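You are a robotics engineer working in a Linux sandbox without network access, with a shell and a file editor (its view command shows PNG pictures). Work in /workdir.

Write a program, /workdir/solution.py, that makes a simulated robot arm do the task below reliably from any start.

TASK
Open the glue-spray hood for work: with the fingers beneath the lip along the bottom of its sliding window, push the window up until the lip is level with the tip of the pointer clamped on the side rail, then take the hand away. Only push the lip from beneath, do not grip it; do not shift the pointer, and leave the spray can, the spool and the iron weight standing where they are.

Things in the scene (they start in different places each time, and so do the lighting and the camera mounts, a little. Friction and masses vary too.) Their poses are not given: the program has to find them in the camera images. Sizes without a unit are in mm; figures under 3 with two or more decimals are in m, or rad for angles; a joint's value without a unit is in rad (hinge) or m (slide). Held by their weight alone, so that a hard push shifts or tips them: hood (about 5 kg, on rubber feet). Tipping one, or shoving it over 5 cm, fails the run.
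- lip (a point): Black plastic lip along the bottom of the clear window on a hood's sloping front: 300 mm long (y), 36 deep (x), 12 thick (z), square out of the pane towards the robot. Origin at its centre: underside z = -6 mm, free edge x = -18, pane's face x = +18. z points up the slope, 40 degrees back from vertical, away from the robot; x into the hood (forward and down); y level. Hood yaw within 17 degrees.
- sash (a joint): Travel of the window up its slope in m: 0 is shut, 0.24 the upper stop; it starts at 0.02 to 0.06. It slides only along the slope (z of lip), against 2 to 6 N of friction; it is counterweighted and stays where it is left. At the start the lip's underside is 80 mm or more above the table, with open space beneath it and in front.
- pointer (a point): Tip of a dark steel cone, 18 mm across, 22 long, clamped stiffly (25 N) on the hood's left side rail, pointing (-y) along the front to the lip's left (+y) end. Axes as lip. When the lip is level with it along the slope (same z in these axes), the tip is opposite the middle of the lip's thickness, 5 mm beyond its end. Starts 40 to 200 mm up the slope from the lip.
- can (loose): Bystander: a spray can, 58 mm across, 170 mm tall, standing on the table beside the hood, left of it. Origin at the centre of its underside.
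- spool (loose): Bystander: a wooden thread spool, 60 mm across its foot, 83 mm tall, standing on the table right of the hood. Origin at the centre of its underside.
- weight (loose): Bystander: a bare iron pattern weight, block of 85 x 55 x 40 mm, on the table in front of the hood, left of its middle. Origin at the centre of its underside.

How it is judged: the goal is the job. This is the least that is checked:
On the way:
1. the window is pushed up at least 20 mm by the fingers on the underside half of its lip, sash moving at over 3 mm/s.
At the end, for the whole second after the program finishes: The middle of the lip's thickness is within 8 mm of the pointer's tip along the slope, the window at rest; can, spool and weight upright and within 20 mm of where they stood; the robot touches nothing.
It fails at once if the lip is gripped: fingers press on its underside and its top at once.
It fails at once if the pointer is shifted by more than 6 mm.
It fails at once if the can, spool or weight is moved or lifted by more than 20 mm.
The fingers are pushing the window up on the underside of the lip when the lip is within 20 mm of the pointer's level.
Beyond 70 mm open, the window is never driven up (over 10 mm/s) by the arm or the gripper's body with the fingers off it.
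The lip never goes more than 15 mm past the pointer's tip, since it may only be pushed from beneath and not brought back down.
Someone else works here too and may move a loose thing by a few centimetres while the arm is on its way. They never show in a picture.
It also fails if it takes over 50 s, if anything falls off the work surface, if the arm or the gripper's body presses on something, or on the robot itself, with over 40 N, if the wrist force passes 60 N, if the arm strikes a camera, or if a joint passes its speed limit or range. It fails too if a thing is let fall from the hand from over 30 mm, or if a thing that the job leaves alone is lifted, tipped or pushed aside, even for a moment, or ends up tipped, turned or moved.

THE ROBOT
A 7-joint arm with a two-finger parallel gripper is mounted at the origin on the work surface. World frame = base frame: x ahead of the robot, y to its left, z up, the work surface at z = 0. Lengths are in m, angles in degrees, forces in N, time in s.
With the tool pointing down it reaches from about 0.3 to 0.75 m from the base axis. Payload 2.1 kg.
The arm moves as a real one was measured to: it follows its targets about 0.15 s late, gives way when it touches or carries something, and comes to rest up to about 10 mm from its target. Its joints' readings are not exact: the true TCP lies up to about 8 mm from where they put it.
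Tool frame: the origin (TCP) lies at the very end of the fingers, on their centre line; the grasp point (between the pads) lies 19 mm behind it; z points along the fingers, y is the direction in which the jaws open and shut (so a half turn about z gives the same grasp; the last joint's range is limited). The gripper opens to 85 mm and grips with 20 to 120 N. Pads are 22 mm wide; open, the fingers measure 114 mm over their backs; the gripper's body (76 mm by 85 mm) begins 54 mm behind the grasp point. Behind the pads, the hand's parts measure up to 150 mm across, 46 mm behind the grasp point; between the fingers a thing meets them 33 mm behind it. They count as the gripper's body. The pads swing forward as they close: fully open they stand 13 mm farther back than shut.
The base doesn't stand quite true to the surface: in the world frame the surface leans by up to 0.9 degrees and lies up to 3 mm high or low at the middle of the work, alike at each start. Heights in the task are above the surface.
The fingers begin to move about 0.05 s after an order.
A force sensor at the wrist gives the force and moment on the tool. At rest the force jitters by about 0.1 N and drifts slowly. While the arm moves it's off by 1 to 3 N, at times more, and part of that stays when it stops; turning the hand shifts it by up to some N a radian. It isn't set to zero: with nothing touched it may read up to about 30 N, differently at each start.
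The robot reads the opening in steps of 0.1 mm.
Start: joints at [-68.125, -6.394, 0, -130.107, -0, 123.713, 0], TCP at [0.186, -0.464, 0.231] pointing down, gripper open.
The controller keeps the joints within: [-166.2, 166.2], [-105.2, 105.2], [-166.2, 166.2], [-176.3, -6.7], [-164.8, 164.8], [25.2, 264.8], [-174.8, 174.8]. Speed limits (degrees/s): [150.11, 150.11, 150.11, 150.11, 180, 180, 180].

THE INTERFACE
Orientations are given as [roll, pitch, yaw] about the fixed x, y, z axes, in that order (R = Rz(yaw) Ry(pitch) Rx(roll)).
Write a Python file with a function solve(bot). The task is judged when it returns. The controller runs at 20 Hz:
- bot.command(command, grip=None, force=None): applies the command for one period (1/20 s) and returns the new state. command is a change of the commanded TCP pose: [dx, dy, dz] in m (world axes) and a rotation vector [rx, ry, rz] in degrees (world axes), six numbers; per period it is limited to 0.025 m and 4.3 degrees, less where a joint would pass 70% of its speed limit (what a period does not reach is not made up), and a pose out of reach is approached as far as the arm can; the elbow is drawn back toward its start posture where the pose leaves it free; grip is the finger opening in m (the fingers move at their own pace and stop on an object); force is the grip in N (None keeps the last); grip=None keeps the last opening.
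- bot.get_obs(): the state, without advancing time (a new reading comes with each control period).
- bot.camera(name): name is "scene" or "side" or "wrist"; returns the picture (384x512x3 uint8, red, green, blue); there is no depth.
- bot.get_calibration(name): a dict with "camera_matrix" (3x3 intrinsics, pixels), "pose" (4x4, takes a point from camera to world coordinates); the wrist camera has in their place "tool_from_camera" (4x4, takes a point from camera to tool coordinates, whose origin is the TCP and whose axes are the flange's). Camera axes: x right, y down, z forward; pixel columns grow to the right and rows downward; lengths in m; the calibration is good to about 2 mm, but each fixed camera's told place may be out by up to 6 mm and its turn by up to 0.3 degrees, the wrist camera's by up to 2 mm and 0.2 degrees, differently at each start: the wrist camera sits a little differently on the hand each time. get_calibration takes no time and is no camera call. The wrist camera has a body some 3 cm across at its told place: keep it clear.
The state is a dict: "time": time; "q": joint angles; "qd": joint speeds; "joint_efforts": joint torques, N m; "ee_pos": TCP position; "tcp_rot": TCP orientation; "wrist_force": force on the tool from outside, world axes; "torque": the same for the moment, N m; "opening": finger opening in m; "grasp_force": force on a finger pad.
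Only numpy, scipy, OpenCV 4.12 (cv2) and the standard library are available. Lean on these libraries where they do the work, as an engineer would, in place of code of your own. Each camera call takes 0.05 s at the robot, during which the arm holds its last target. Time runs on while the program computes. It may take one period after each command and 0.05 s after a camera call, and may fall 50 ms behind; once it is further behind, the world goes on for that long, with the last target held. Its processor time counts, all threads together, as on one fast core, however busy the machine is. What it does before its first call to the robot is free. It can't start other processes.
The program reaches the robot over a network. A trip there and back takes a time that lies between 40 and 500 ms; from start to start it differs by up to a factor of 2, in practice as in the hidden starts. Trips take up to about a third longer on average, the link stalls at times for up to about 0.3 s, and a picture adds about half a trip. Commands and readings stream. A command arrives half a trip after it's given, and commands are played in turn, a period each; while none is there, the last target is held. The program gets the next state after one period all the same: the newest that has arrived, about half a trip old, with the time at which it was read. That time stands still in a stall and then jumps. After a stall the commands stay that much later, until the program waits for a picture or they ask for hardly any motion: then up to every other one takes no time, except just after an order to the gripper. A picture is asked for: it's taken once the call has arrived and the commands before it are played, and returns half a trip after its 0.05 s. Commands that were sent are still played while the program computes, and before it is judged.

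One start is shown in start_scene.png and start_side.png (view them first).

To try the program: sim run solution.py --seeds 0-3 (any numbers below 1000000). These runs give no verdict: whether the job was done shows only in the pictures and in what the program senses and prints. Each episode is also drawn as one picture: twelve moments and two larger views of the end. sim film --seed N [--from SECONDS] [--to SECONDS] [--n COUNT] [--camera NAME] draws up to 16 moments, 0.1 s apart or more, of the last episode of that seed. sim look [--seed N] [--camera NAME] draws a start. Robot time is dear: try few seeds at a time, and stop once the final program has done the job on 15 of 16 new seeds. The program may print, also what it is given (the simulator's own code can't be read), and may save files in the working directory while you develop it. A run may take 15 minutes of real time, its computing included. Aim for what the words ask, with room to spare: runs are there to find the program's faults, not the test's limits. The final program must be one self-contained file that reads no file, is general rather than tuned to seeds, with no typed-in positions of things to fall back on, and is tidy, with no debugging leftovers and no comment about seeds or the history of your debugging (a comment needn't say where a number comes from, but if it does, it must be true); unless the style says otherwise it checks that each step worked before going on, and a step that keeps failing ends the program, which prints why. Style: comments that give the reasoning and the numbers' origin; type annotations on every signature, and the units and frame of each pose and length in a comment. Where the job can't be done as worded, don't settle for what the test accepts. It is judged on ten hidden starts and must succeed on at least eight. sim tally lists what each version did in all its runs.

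View /workdir/start_scene.png

View /workdir/start_side.png

```bash
cd /workdir; ls -la; sim --help; sim run --help; sim look --help; sim film --help; python3 -V; nproc
```

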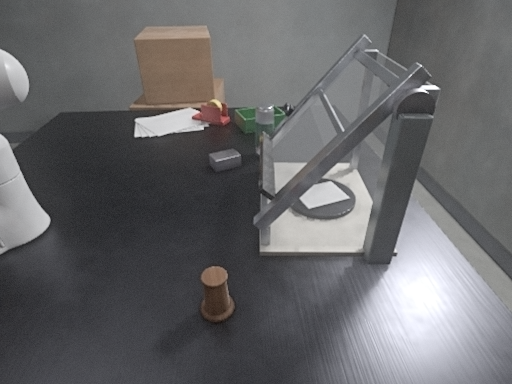

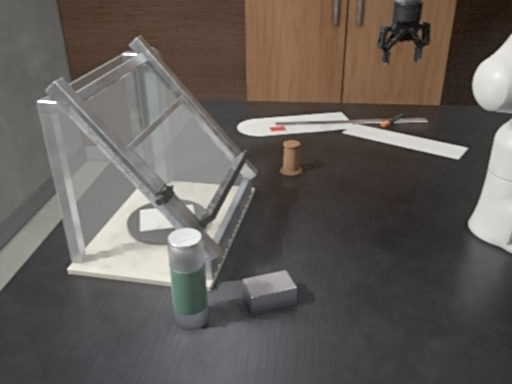

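```text
total 516
drwxr-xr-x  3 agent agent   4096 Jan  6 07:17 .
drwxr-xr-x 23 root  root    4096 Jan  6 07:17 ..
drwxr-xr-x  2 agent agent   4096 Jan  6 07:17 pics
-rw-r--r--  1 agent agent 259152 Jan  1  1970 start_scene.png
-rw-r--r--  1 agent agent 252661 Jan  1  1970 start_side.png
usage: sim [-h] {run,look,film,tally} ...

positional arguments:
  {run,look,film,tally}

options:
  -h, --help            show this help message and exit
usage: sim run [-h] [--seeds SEEDS] [--film] program

positional arguments:
  program

options:
  -h, --help     show this help message and exit
  --seeds SEEDS
  --film
usage: sim look [-h] [--seed SEED] [--camera CAMERA]

options:
  -h, --help       show this help message and exit
  --seed SEED
  --camera CAMERA
usage: sim film [-h] [--seed SEED] [--from START] [--to STOP] [--n N]
                [--camera CAMERA]

options:
  -h, --help       show this help message and exit
  --seed SEED
  --from START
  --to STOP
  --n N
  --camera CAMERA
Python 3.13.15
4
```

```bash
cd /workdir; for s in 1 2 3; do sim look --seed $s; done; sim look --seed 1 --camera wrist; ls pics; sim tally; python3 -c "import numpy,scipy,cv2;print(numpy.__version__,scipy.__version__,cv2.__version__)"; pip list 2>/dev/null
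```

```text
picture: /workdir/pics/look_1.png
picture: /workdir/pics/look_2.png
picture: /workdir/pics/look_3.png
picture: /workdir/pics/look_4.png
look_1.png
look_2.png
look_3.png
look_4.png
no runs yet
2.3.5 1.16.1 4.12.0
```

View /workdir/pics/look_1.png

View /workdir/pics/look_2.png

View /workdir/pics/look_3.png

View /workdir/pics/look_4.png

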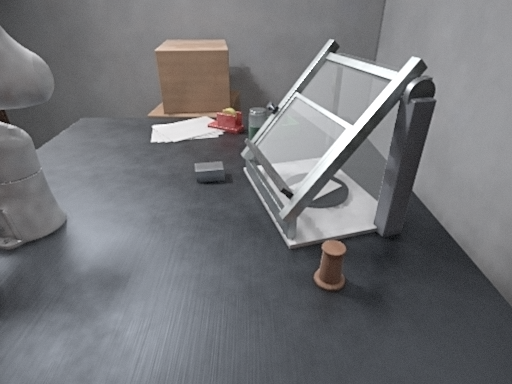

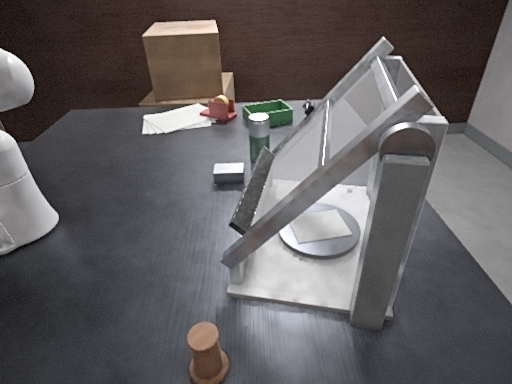

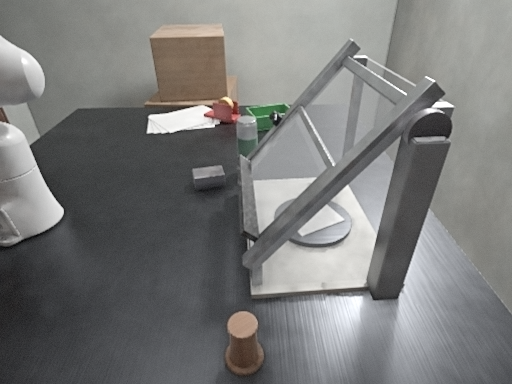

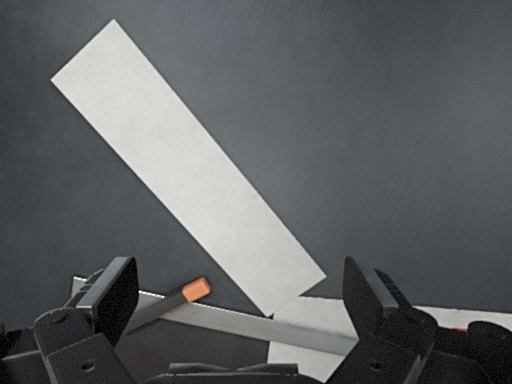

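```bash
cd /workdir; mkdir -p dev data; cat > dev/grab.py <<'E'
import numpy as np, pickle, time, os
def solve(bot):
    d={'obs':bot.get_obs()}
    for n in ('scene','side','wrist'):
        d[n]=bot.camera(n); d[n+'_cal']=bot.get_calibration(n)
        print(n,bot.get_obs()['time'],{k:np.round(v,4).tolist() for k,v in d[n+'_cal'].items()})
    print(d['obs'])
    k=len(os.listdir('/workdir/data'))
    pickle.dump(d,open(f'/workdir/data/g{k}.pkl','wb'))
E
sim run dev/grab.py --seeds 1; ls data pics
```

```text
seed 1: ran (1.84 s)
  peaks (forces smoothed over 0.04 s; joint_speed as a share of its limit): {'wrist_N': 0.06, 'joint_speed': 0.0}
  printed:
    scene 0.1333 {'camera_matrix': [[327.721, 0.0, 261.1665], [0.0, 327.721, 191.0259], [0.0, 0.0, 1.0]], 'pose': [[0.9994, -0.0035, 0.0346, 0.5232], [-0.0318, -0.4922, 0.8699, -0.6651], [0.014, -0.8705, -0.492, 0.4631], [0.0, 0.0, 0.0, 1.0]]}
    side 0.3 {'camera_matrix': [[523.4038, 0.0, 251.0743], [0.0, 523.4038, 193.4983], [0.0, 0.0, 1.0]], 'pose': [[-0.993, -0.029, 0.1149, 0.4291], [-0.115, 0.4698, -0.8753, 1.0281], [-0.0286, -0.8823, -0.4698, 0.623], [0.0, 0.0, 0.0, 1.0]]}
    wrist 0.5 {'camera_matrix': [[347.11, 0.0, 249.9708], [0.0, 347.11, 195.8745], [0.0, 0.0, 1.0]], 'tool_from_camera': [[0.0008, 0.9587, 0.2843, -0.0718], [-1.0, 0.001, -0.0005, -0.0039], [-0.0008, -0.2843, 0.9587, -0.1418], [0.0, 0.0, 0.0, 1.0]]}
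    {'time': 0.0, 'q': array([-6.81243897e+01, -6.43293828e+00,  1.92258620e-03, -1.30158833e+02,
            4.73410910e-04,  1.23707220e+02, -7.13437303e-04]), 'qd': array([-0.07878813, -0.00361277,  0.10191274,  0.09067774,  0.05333242,
            0.06797623,  0.04496359]), 'joint_efforts': array([-3.13714166e-01, -2.65533710e+01, -4.10605224e-01,  2.29945791e+01,
            6.75814986e-01,  2.44302887e+00, -1.28229223e-02]), 'ee_pos': array([ 0.18618779, -0.46367921,  0.23123591]), 'tcp_rot': array([-1.79999821e+02,  1.86739835e-02, -6.81220286e+01]), 'wrist_force': array([ 1.11311328, -6.91680617, -3.16075375]), 'torque': array([ 0.01883856, -0.00886233,  0.00857084]), 'grasp_force': 0.0, 'opening': 0.085386}
1 run
data:
g0.pkl

pics:
look_1.png
look_2.png
look_3.png
look_4.png
```

```bash
cd /workdir; cat > dev/crop.py <<'E'
import pickle,cv2,sys,numpy as np
def crop(im,x0,y0,x1,y1,s,gamma=0.7):
    c=(255*(im[y0:y1,x0:x1,::-1]/255.)**gamma).astype(np.uint8)
    c=cv2.resize(c,None,fx=s,fy=s,interpolation=cv2.INTER_CUBIC)
    for x in range((x0+19)//20*20,x1,20):
        X=int((x-x0+.5)*s);cv2.line(c,(X,0),(X,8),(0,255,255));cv2.putText(c,str(x),(X-12,20),0,.4,(0,255,255))
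    for y in range((y0+19)//20*20,y1,20):
        Y=int((y-y0+.5)*s);cv2.line(c,(0,Y),(8,Y),(0,255,255));cv2.putText(c,str(y),(10,Y+4),0,.4,(0,255,255))
    return c
if __name__=='__main__':
    d=pickle.load(open(sys.argv[1],'rb'))
    cv2.imwrite('pics/c1.png',crop(d['scene'],200,20,460,280,4))
    cv2.imwrite('pics/c2.png',crop(d['side'],0,20,320,340,3))
E
python3 dev/crop.py data/g0.pkl
```

View /workdir/pics/c1.png

View /workdir/pics/c2.png

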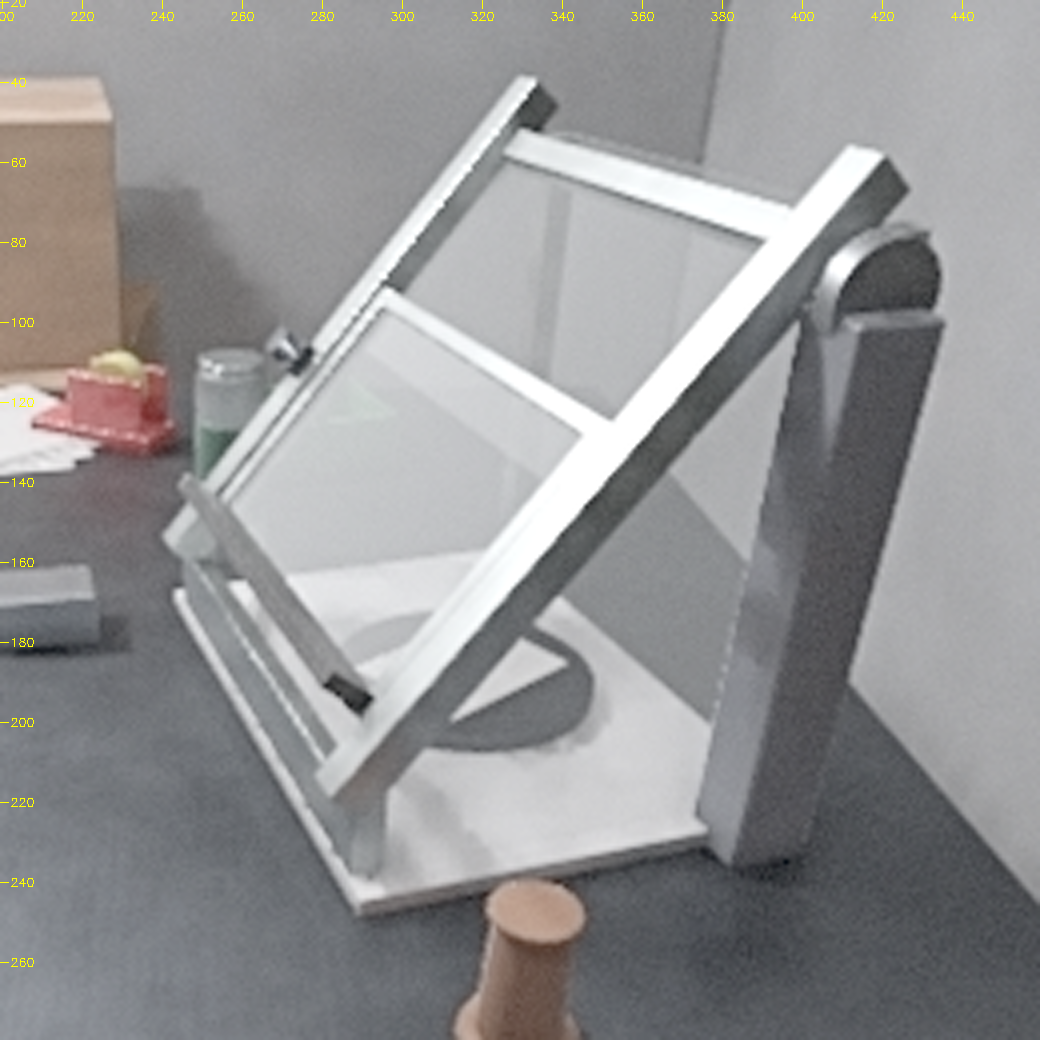

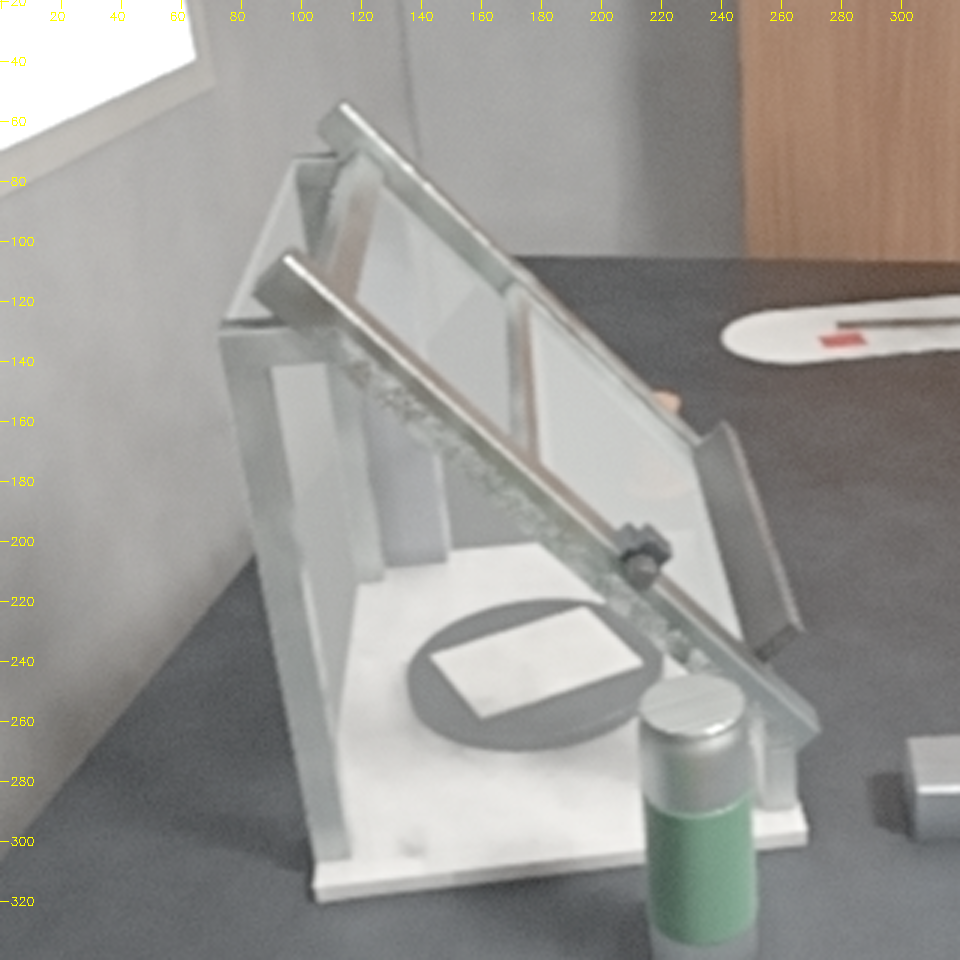

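```bash
cd /workdir; cat > dev/tri.py <<'E'
import pickle,numpy as np
d=pickle.load(open('data/g0.pkl','rb'))
def ray(n,uv):
    K=d[n+'_cal']['camera_matrix'];T=d[n+'_cal']['pose']
    r=T[:3,:3]@np.linalg.solve(K,[*uv,1]);return T[:3,3],r/np.linalg.norm(r)
sc=lambda X,Y:(200+X/4-.5,20+Y/4-.5); sd=lambda X,Y:(X/3-.5,20+Y/3-.5)
def tri(a,b):
    A=0;B=0;R=[ray('scene',sc(*a)),ray('side',sd(*b))]
    for o,r in R: M=np.eye(3)-np.outer(r,r);A=A+M;B=B+M@o
    p=np.linalg.solve(A,B);return p.round(4),[round(np.linalg.norm(np.cross(p-o,r)),4) for o,r in R]
print('Ltop',tri((520,76),(288,257)))
print('Rtop',tri((880,150),(345,101)))
print('baseFL',tri((174,592),(806,828)))
print('lipL',tri((188,476),(803,630)))
print('lipR',tri((335,672),(727,422)))
print('Lrail bottom',tri((163,540),(820,730)))
def pl(n,uv,z):
    o,r=ray(n,uv);return (o+r*(z-o[2])/r[2]).round(4)
for z in (0.012,0.018):
  print(z,pl('scene',sc(174,592),z),pl('scene',sc(360,905),z),pl('side',sd(806,828),z),pl('side',sd(315,882),z))
E
python3 dev/tri.py
cat > dev/kin.py <<'E'
import numpy as np
from scipy.spatial.transform import Rotation as Rot
DH=[(0,.333,0),(0,0,-90),(0,.316,90),(.0825,0,90),(-.0825,.384,-90),(0,0,90),(.088,0,90)]
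def frames(q):
    T=np.eye(4);F=[]
    for (a,d,al),t in zip(DH,q):
        al=np.radians(al);t=np.radians(t);ca,sa,c,s=np.cos(al),np.sin(al),np.cos(t),np.sin(t)
        T=T@np.array([[c,-s,0,a],[s*ca,c*ca,-sa,-d*sa],[s*sa,c*sa,ca,d*ca],[0,0,0,1]]);F.append(T)
    return F
q0=np.array([-68.125,-6.394,0,-130.107,0,123.713,0])
L=frames(q0)[-1][2,3]-0.2315
def fk(q):
    T=frames(q)[-1].copy();T[:3,3]+=L*T[:3,2];return T
def ik(p,R,q):
    q=q.copy()
    for i in range(300):
        F=frames(q);T=fk(q)
        e=np.r_[p-T[:3,3],Rot.from_matrix(R@T[:3,:3].T).as_rotvec()]
        J=np.array([np.r_[np.cross(f[:3,2],T[:3,3]-f[:3,3]),f[:3,2]] for f in F]).T
        P=np.linalg.pinv(J);dq=np.degrees(P@e)*.3+(np.eye(7)-P@J)@(q0-q)*.05
        q+=np.clip(dq,-3,3)
    return q
if __name__=='__main__':
    print(L,fk(q0).round(3))
    for x,y,z,yaw in [(.5,0,.08,0),(.55,0,.08,0),(.6,0,.08,0),(.55,.1,.08,-17),(.55,-.1,.08,17),(.55,.1,.08,17),(.7,0,.27,0),(.45,0,.15,0),(.5,0,.37,0)]:
        R=Rot.from_euler('xyz',[180,-50,yaw],degrees=True).as_matrix()
        q=ik(np.array([x,y,z]),R,q0*[0,1,1,1,1,1,1]);print(x,y,z,yaw,q.round(0),frames(q)[5][:3,3].round(3))
E
python3 dev/kin.py
```

```text
Ltop (array([0.7452, 0.3279, 0.3861]), [np.float64(0.0008), np.float64(0.0008)])
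Rtop (array([ 0.8407, -0.0173,  0.3819]), [np.float64(0.002), np.float64(0.002)])
baseFL (array([0.5018, 0.2818, 0.0139]), [np.float64(0.0001), np.float64(0.0001)])
lipL (array([0.5101, 0.2378, 0.1271]), [np.float64(0.0041), np.float64(0.0041)])
lipR (array([ 0.5923, -0.0571,  0.1271]), [np.float64(0.002), np.float64(0.002)])
Lrail bottom (array([0.4947, 0.2574, 0.069 ]), [np.float64(0.0001), np.float64(0.0001)])
0.012 [0.5017 0.2857 0.012 ] [ 0.6086 -0.1085  0.012 ] [0.5021 0.2794 0.012 ] [0.7845 0.3515 0.012 ]
0.018 [0.502  0.2731 0.018 ] [ 0.6075 -0.1159  0.018 ] [0.5014 0.2868 0.018 ] [0.7811 0.3582 0.018 ]
0.28021503790005176 [[ 0.373 -0.928 -0.     0.186]
 [-0.928 -0.373 -0.    -0.464]
 [ 0.     0.    -1.     0.232]
 [ 0.     0.     0.     1.   ]]
0.5 0 0.08 0 [ -23.   27.   24. -164.    6.  240.  -12.] [0.23  0.019 0.194]
0.55 0 0.08 0 [ -21.   28.   22. -156.    7.  233.  -13.] [0.28  0.02  0.194]
0.6 0 0.08 0 [ -18.   30.   20. -148.    8.  227.  -14.] [0.33  0.021 0.195]
0.55 0.1 0.08 -17 [  13.   32.   20. -143.   56.  234.  -15.] [0.299 0.201 0.195]
0.55 -0.1 0.08 17 [ -65.   34.   33. -149.  -43.  215.  -15.] [ 0.286 -0.157  0.195]
0.55 0.1 0.08 17 [ -21.   29.   27. -155.   -3.  230.  -17.] [0.285 0.046 0.196]
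0.7 0 0.27 0 [  -4.    8.    6. -133.   11.  192.  -10.] [0.43  0.015 0.384]
0.45 0 0.15 0 [ -33.    2.   34. -178.    1.  230.   -2.] [0.179 0.003 0.263]
0.5 0 0.37 0 [  -3.  -39.    5. -163.   12.  174.   -8.] [0.229 0.013 0.483]
```

```bash
cd /workdir; cat > dev/survey.py <<'E'
import numpy as np, pickle, os
from scipy.spatial.transform import Rotation as Rot
def rot(o): return Rot.from_euler('xyz',o['tcp_rot'],degrees=True)
def move(bot,p,R,v=0.3,w=55,grip=None):
    o=bot.get_obs();dp=np.array(p)-o['ee_pos'];dr=(R*rot(o).inv()).as_rotvec(degrees=True)
    n=int(max(np.linalg.norm(dp)/v,np.linalg.norm(dr)/w,.3)*1.5*20)
    s=np.linspace(0,1,n+1);s=3*s*s-2*s**3
    for k in np.diff(s): bot.command(np.r_[dp*k,dr*k],grip=grip)
    t=[]
    for k in range(22):
        o=bot.command(np.zeros(6));t.append(round(float(np.abs(o['qd']).max()),1))
    print(round(o['time'],2),'err',(o['ee_pos']-p).round(4),(R*rot(o).inv()).as_rotvec(degrees=True).round(2),o['q'].round(),o['wrist_force'].round(1),t)
def solve(bot):
    d={'wrist':[],'wobs':[]}
    for n in ('scene','side'): d[n]=bot.camera(n)
    for n in ('scene','side','wrist'): d[n+'_cal']=bot.get_calibration(n)
    E=lambda p,y:Rot.from_euler('xyz',[180,-p,y],degrees=True)
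    move(bot,[.42,-.2,.38],E(25,-10),grip=0.0)
    for p,R in (([.46,-.08,.36],E(38,12)),([.46,.06,.33],E(42,0)),([.47,.22,.30],E(45,-10))):
        move(bot,p,R)
        d['wrist'].append(bot.camera('wrist'));d['wobs'].append(bot.get_obs())
    k=len(os.listdir('/workdir/data'))
    pickle.dump(d,open(f'/workdir/data/g{k}.pkl','wb'))
E
sim run dev/survey.py --seeds 1; python3 -c "
import pickle,cv2,numpy as np
d=pickle.load(open('data/g1.pkl','rb'))
w=[cv2.resize(x[...,::-1],None,fx=2,fy=2,interpolation=cv2.INTER_CUBIC) for x in d['wrist']+[d['side']]]
cv2.imwrite('pics/c1.png',np.vstack([np.hstack(w[:2]),np.hstack(w[2:])]))"
```

View /workdir/pics/c1.png

```text
seed 1: ran (10.77 s)
  peaks (forces smoothed over 0.04 s; joint_speed as a share of its limit): {'wrist_N': 2.78, 'joint_speed': 0.5}
  printed:
    3.3 err [-0.0018  0.002  -0.0033] [-1.03 -1.08  0.16] [ -33.  -36.    4. -143.   14.  129.  -26.] [ 1.1 -5.6 -2.8] [13.5, 10.9, 8.3, 5.4, 3.8, 3.2, 4.0, 4.2, 3.9, 3.5, 3.7, 3.7, 3.5, 3.4, 3.2, 3.3, 3.1, 2.9, 3.0, 3.0, 2.8, 2.9]
    5.12 err [ 0.0019 -0.0031 -0.0018] [ 0.36 -0.48  0.15] [ -10.  -40.   -5. -155.   23.  147.  -43.] [ 0.6 -5.3 -2.4] [41.0, 36.6, 30.9, 22.9, 16.0, 9.0, 7.3, 4.3, 3.0, 1.5, 1.5, 1.7, 1.7, 1.6, 1.5, 1.4, 1.6, 1.5, 1.5, 1.5, 1.4, 1.5]
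    7.12 err [-0.0007  0.0026 -0.0013] [ 0.8  -0.06 -1.01] [  -9.  -45.   24. -165.   25.  163.   -8.] [ 0.6 -5.  -2.5] [69.3, 60.3, 47.9, 32.0, 16.2, 8.2, 7.8, 6.0, 3.7, 1.2, 1.1, 0.9, 0.8, 0.7, 0.8, 0.7, 0.6, 0.6, 0.6, 0.5, 0.7, 0.4]
    9.22 err [ 0.0014 -0.0056  0.0059] [1.12 2.21 0.69] [ -23.  -44.   59. -155.    9.  164.   42.] [ 0.6 -5.2 -2.5] [59.2, 50.0, 39.2, 27.8, 19.7, 13.1, 11.5, 11.5, 12.1, 12.4, 12.6, 12.4, 12.4, 12.3, 12.2, 12.1, 12.0, 11.9, 11.7, 11.7, 11.5, 11.4]
seed 1 drawn, picture: /workdir/pics/film_2_1.png
1 run
```

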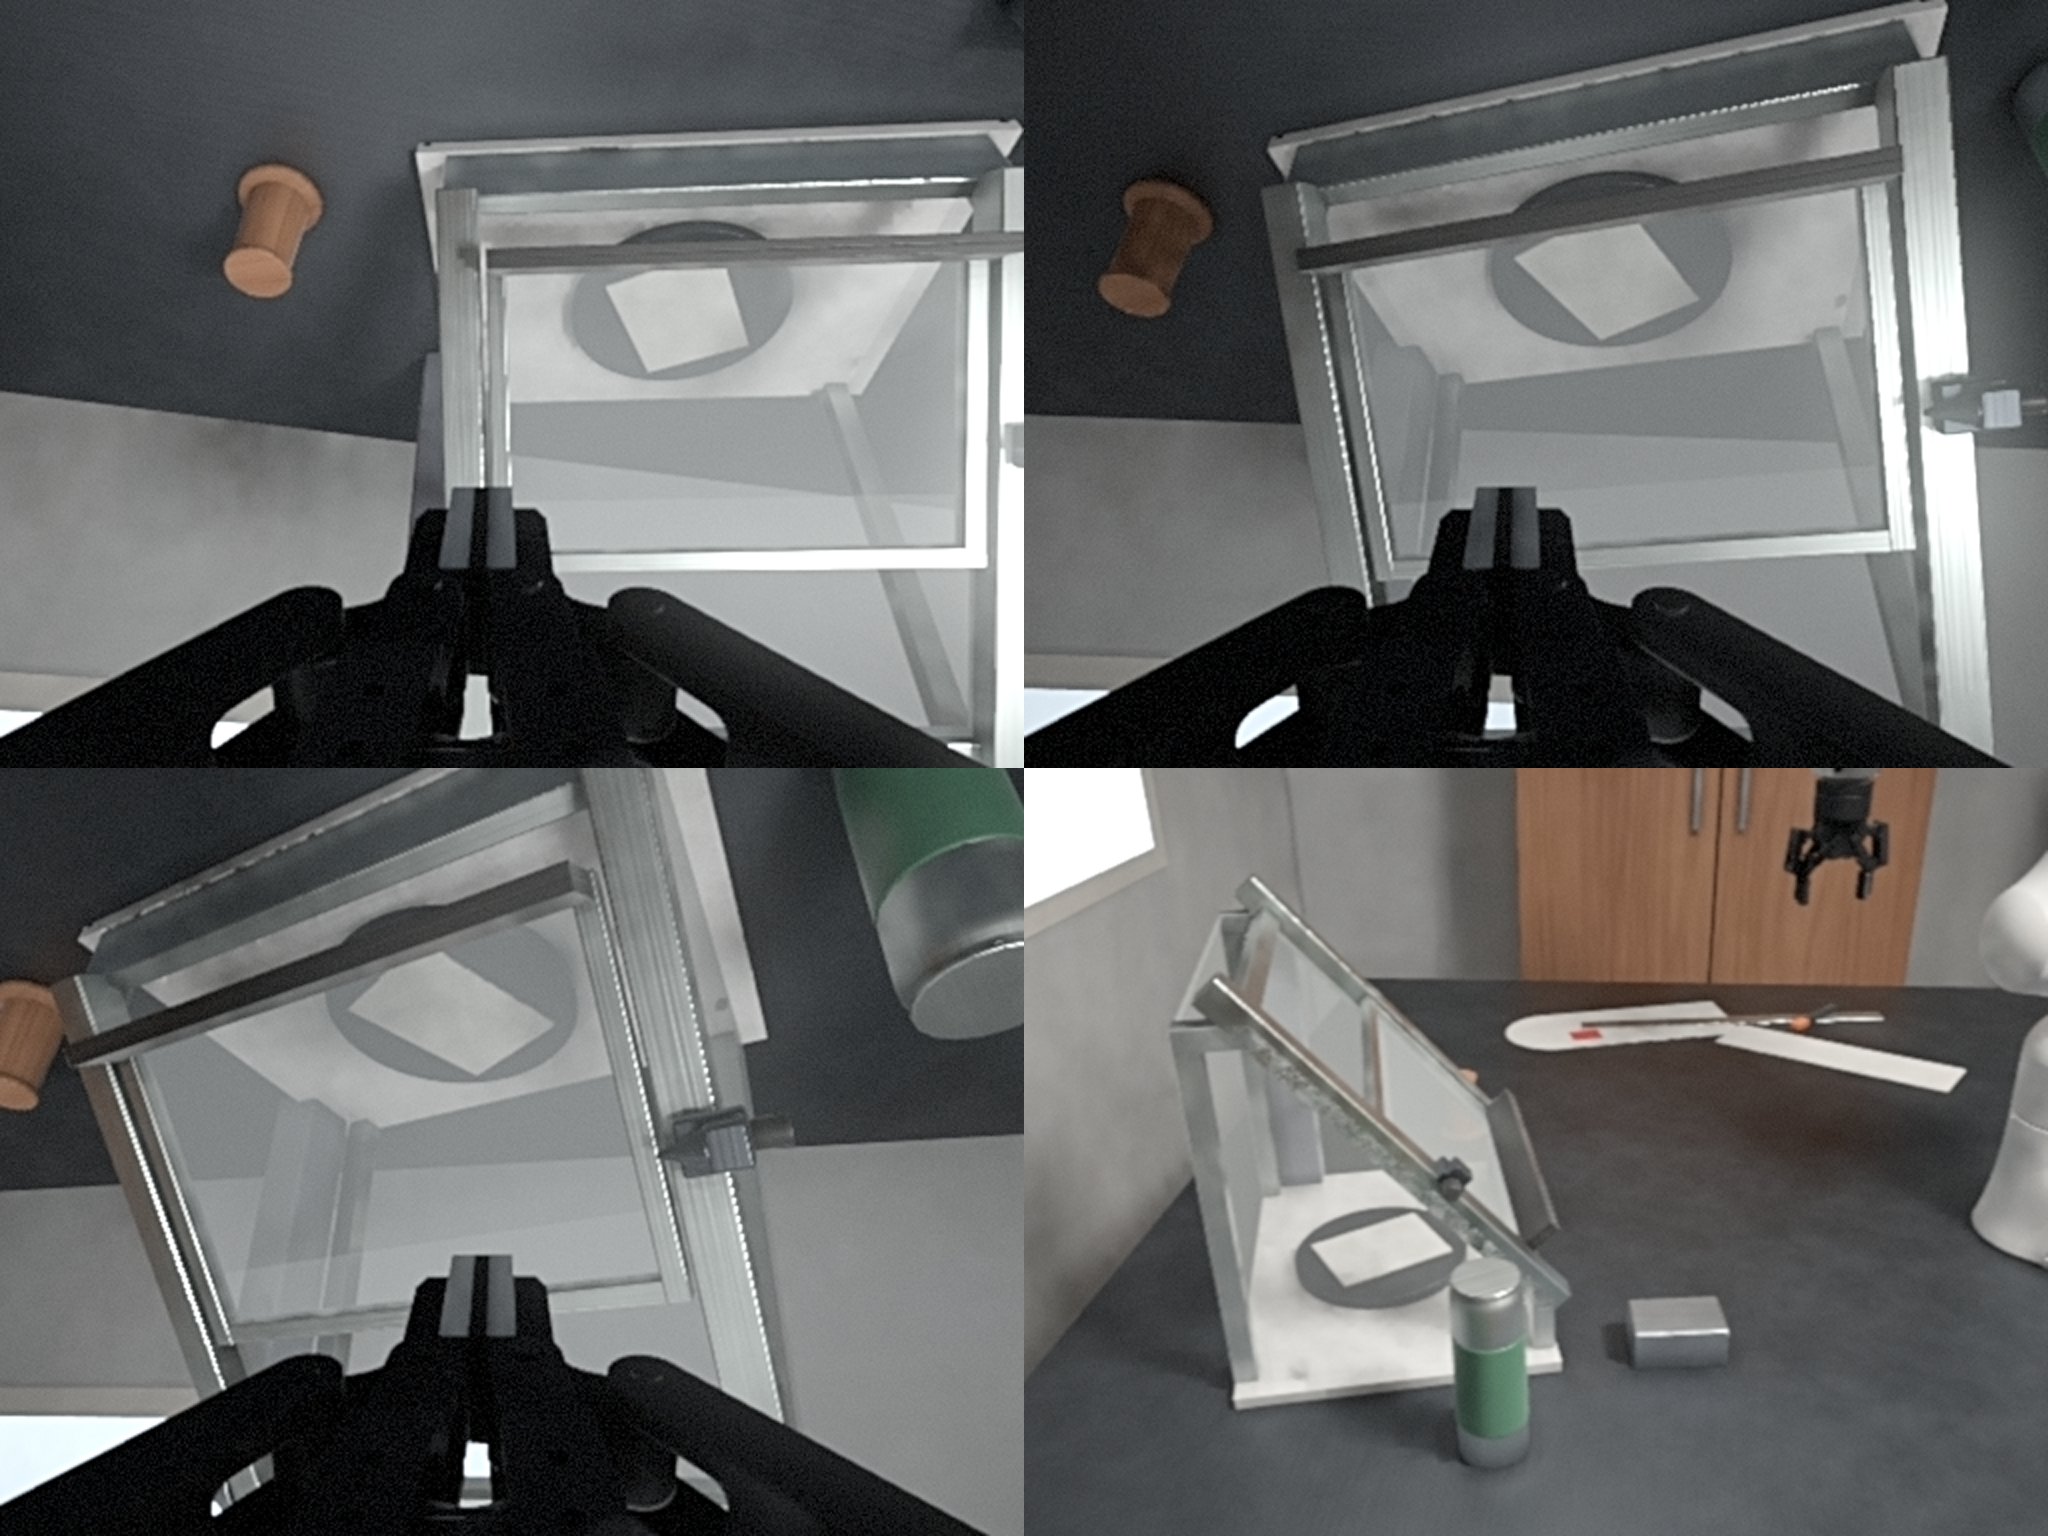

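```bash
cd /workdir; python3 -c "
import sys;sys.path.insert(0,'dev')
from crop import *
d=pickle.load(open('data/g1.pkl','rb'))
cv2.imwrite('pics/c1.png',crop(d['wrist'][2],240,0,420,260,5))
cv2.imwrite('pics/c2.png',crop(d['wrist'][1],100,0,512,320,4))
"
```

View /workdir/pics/c1.png

View /workdir/pics/c2.png

View /workdir/pics/film_2_1.png

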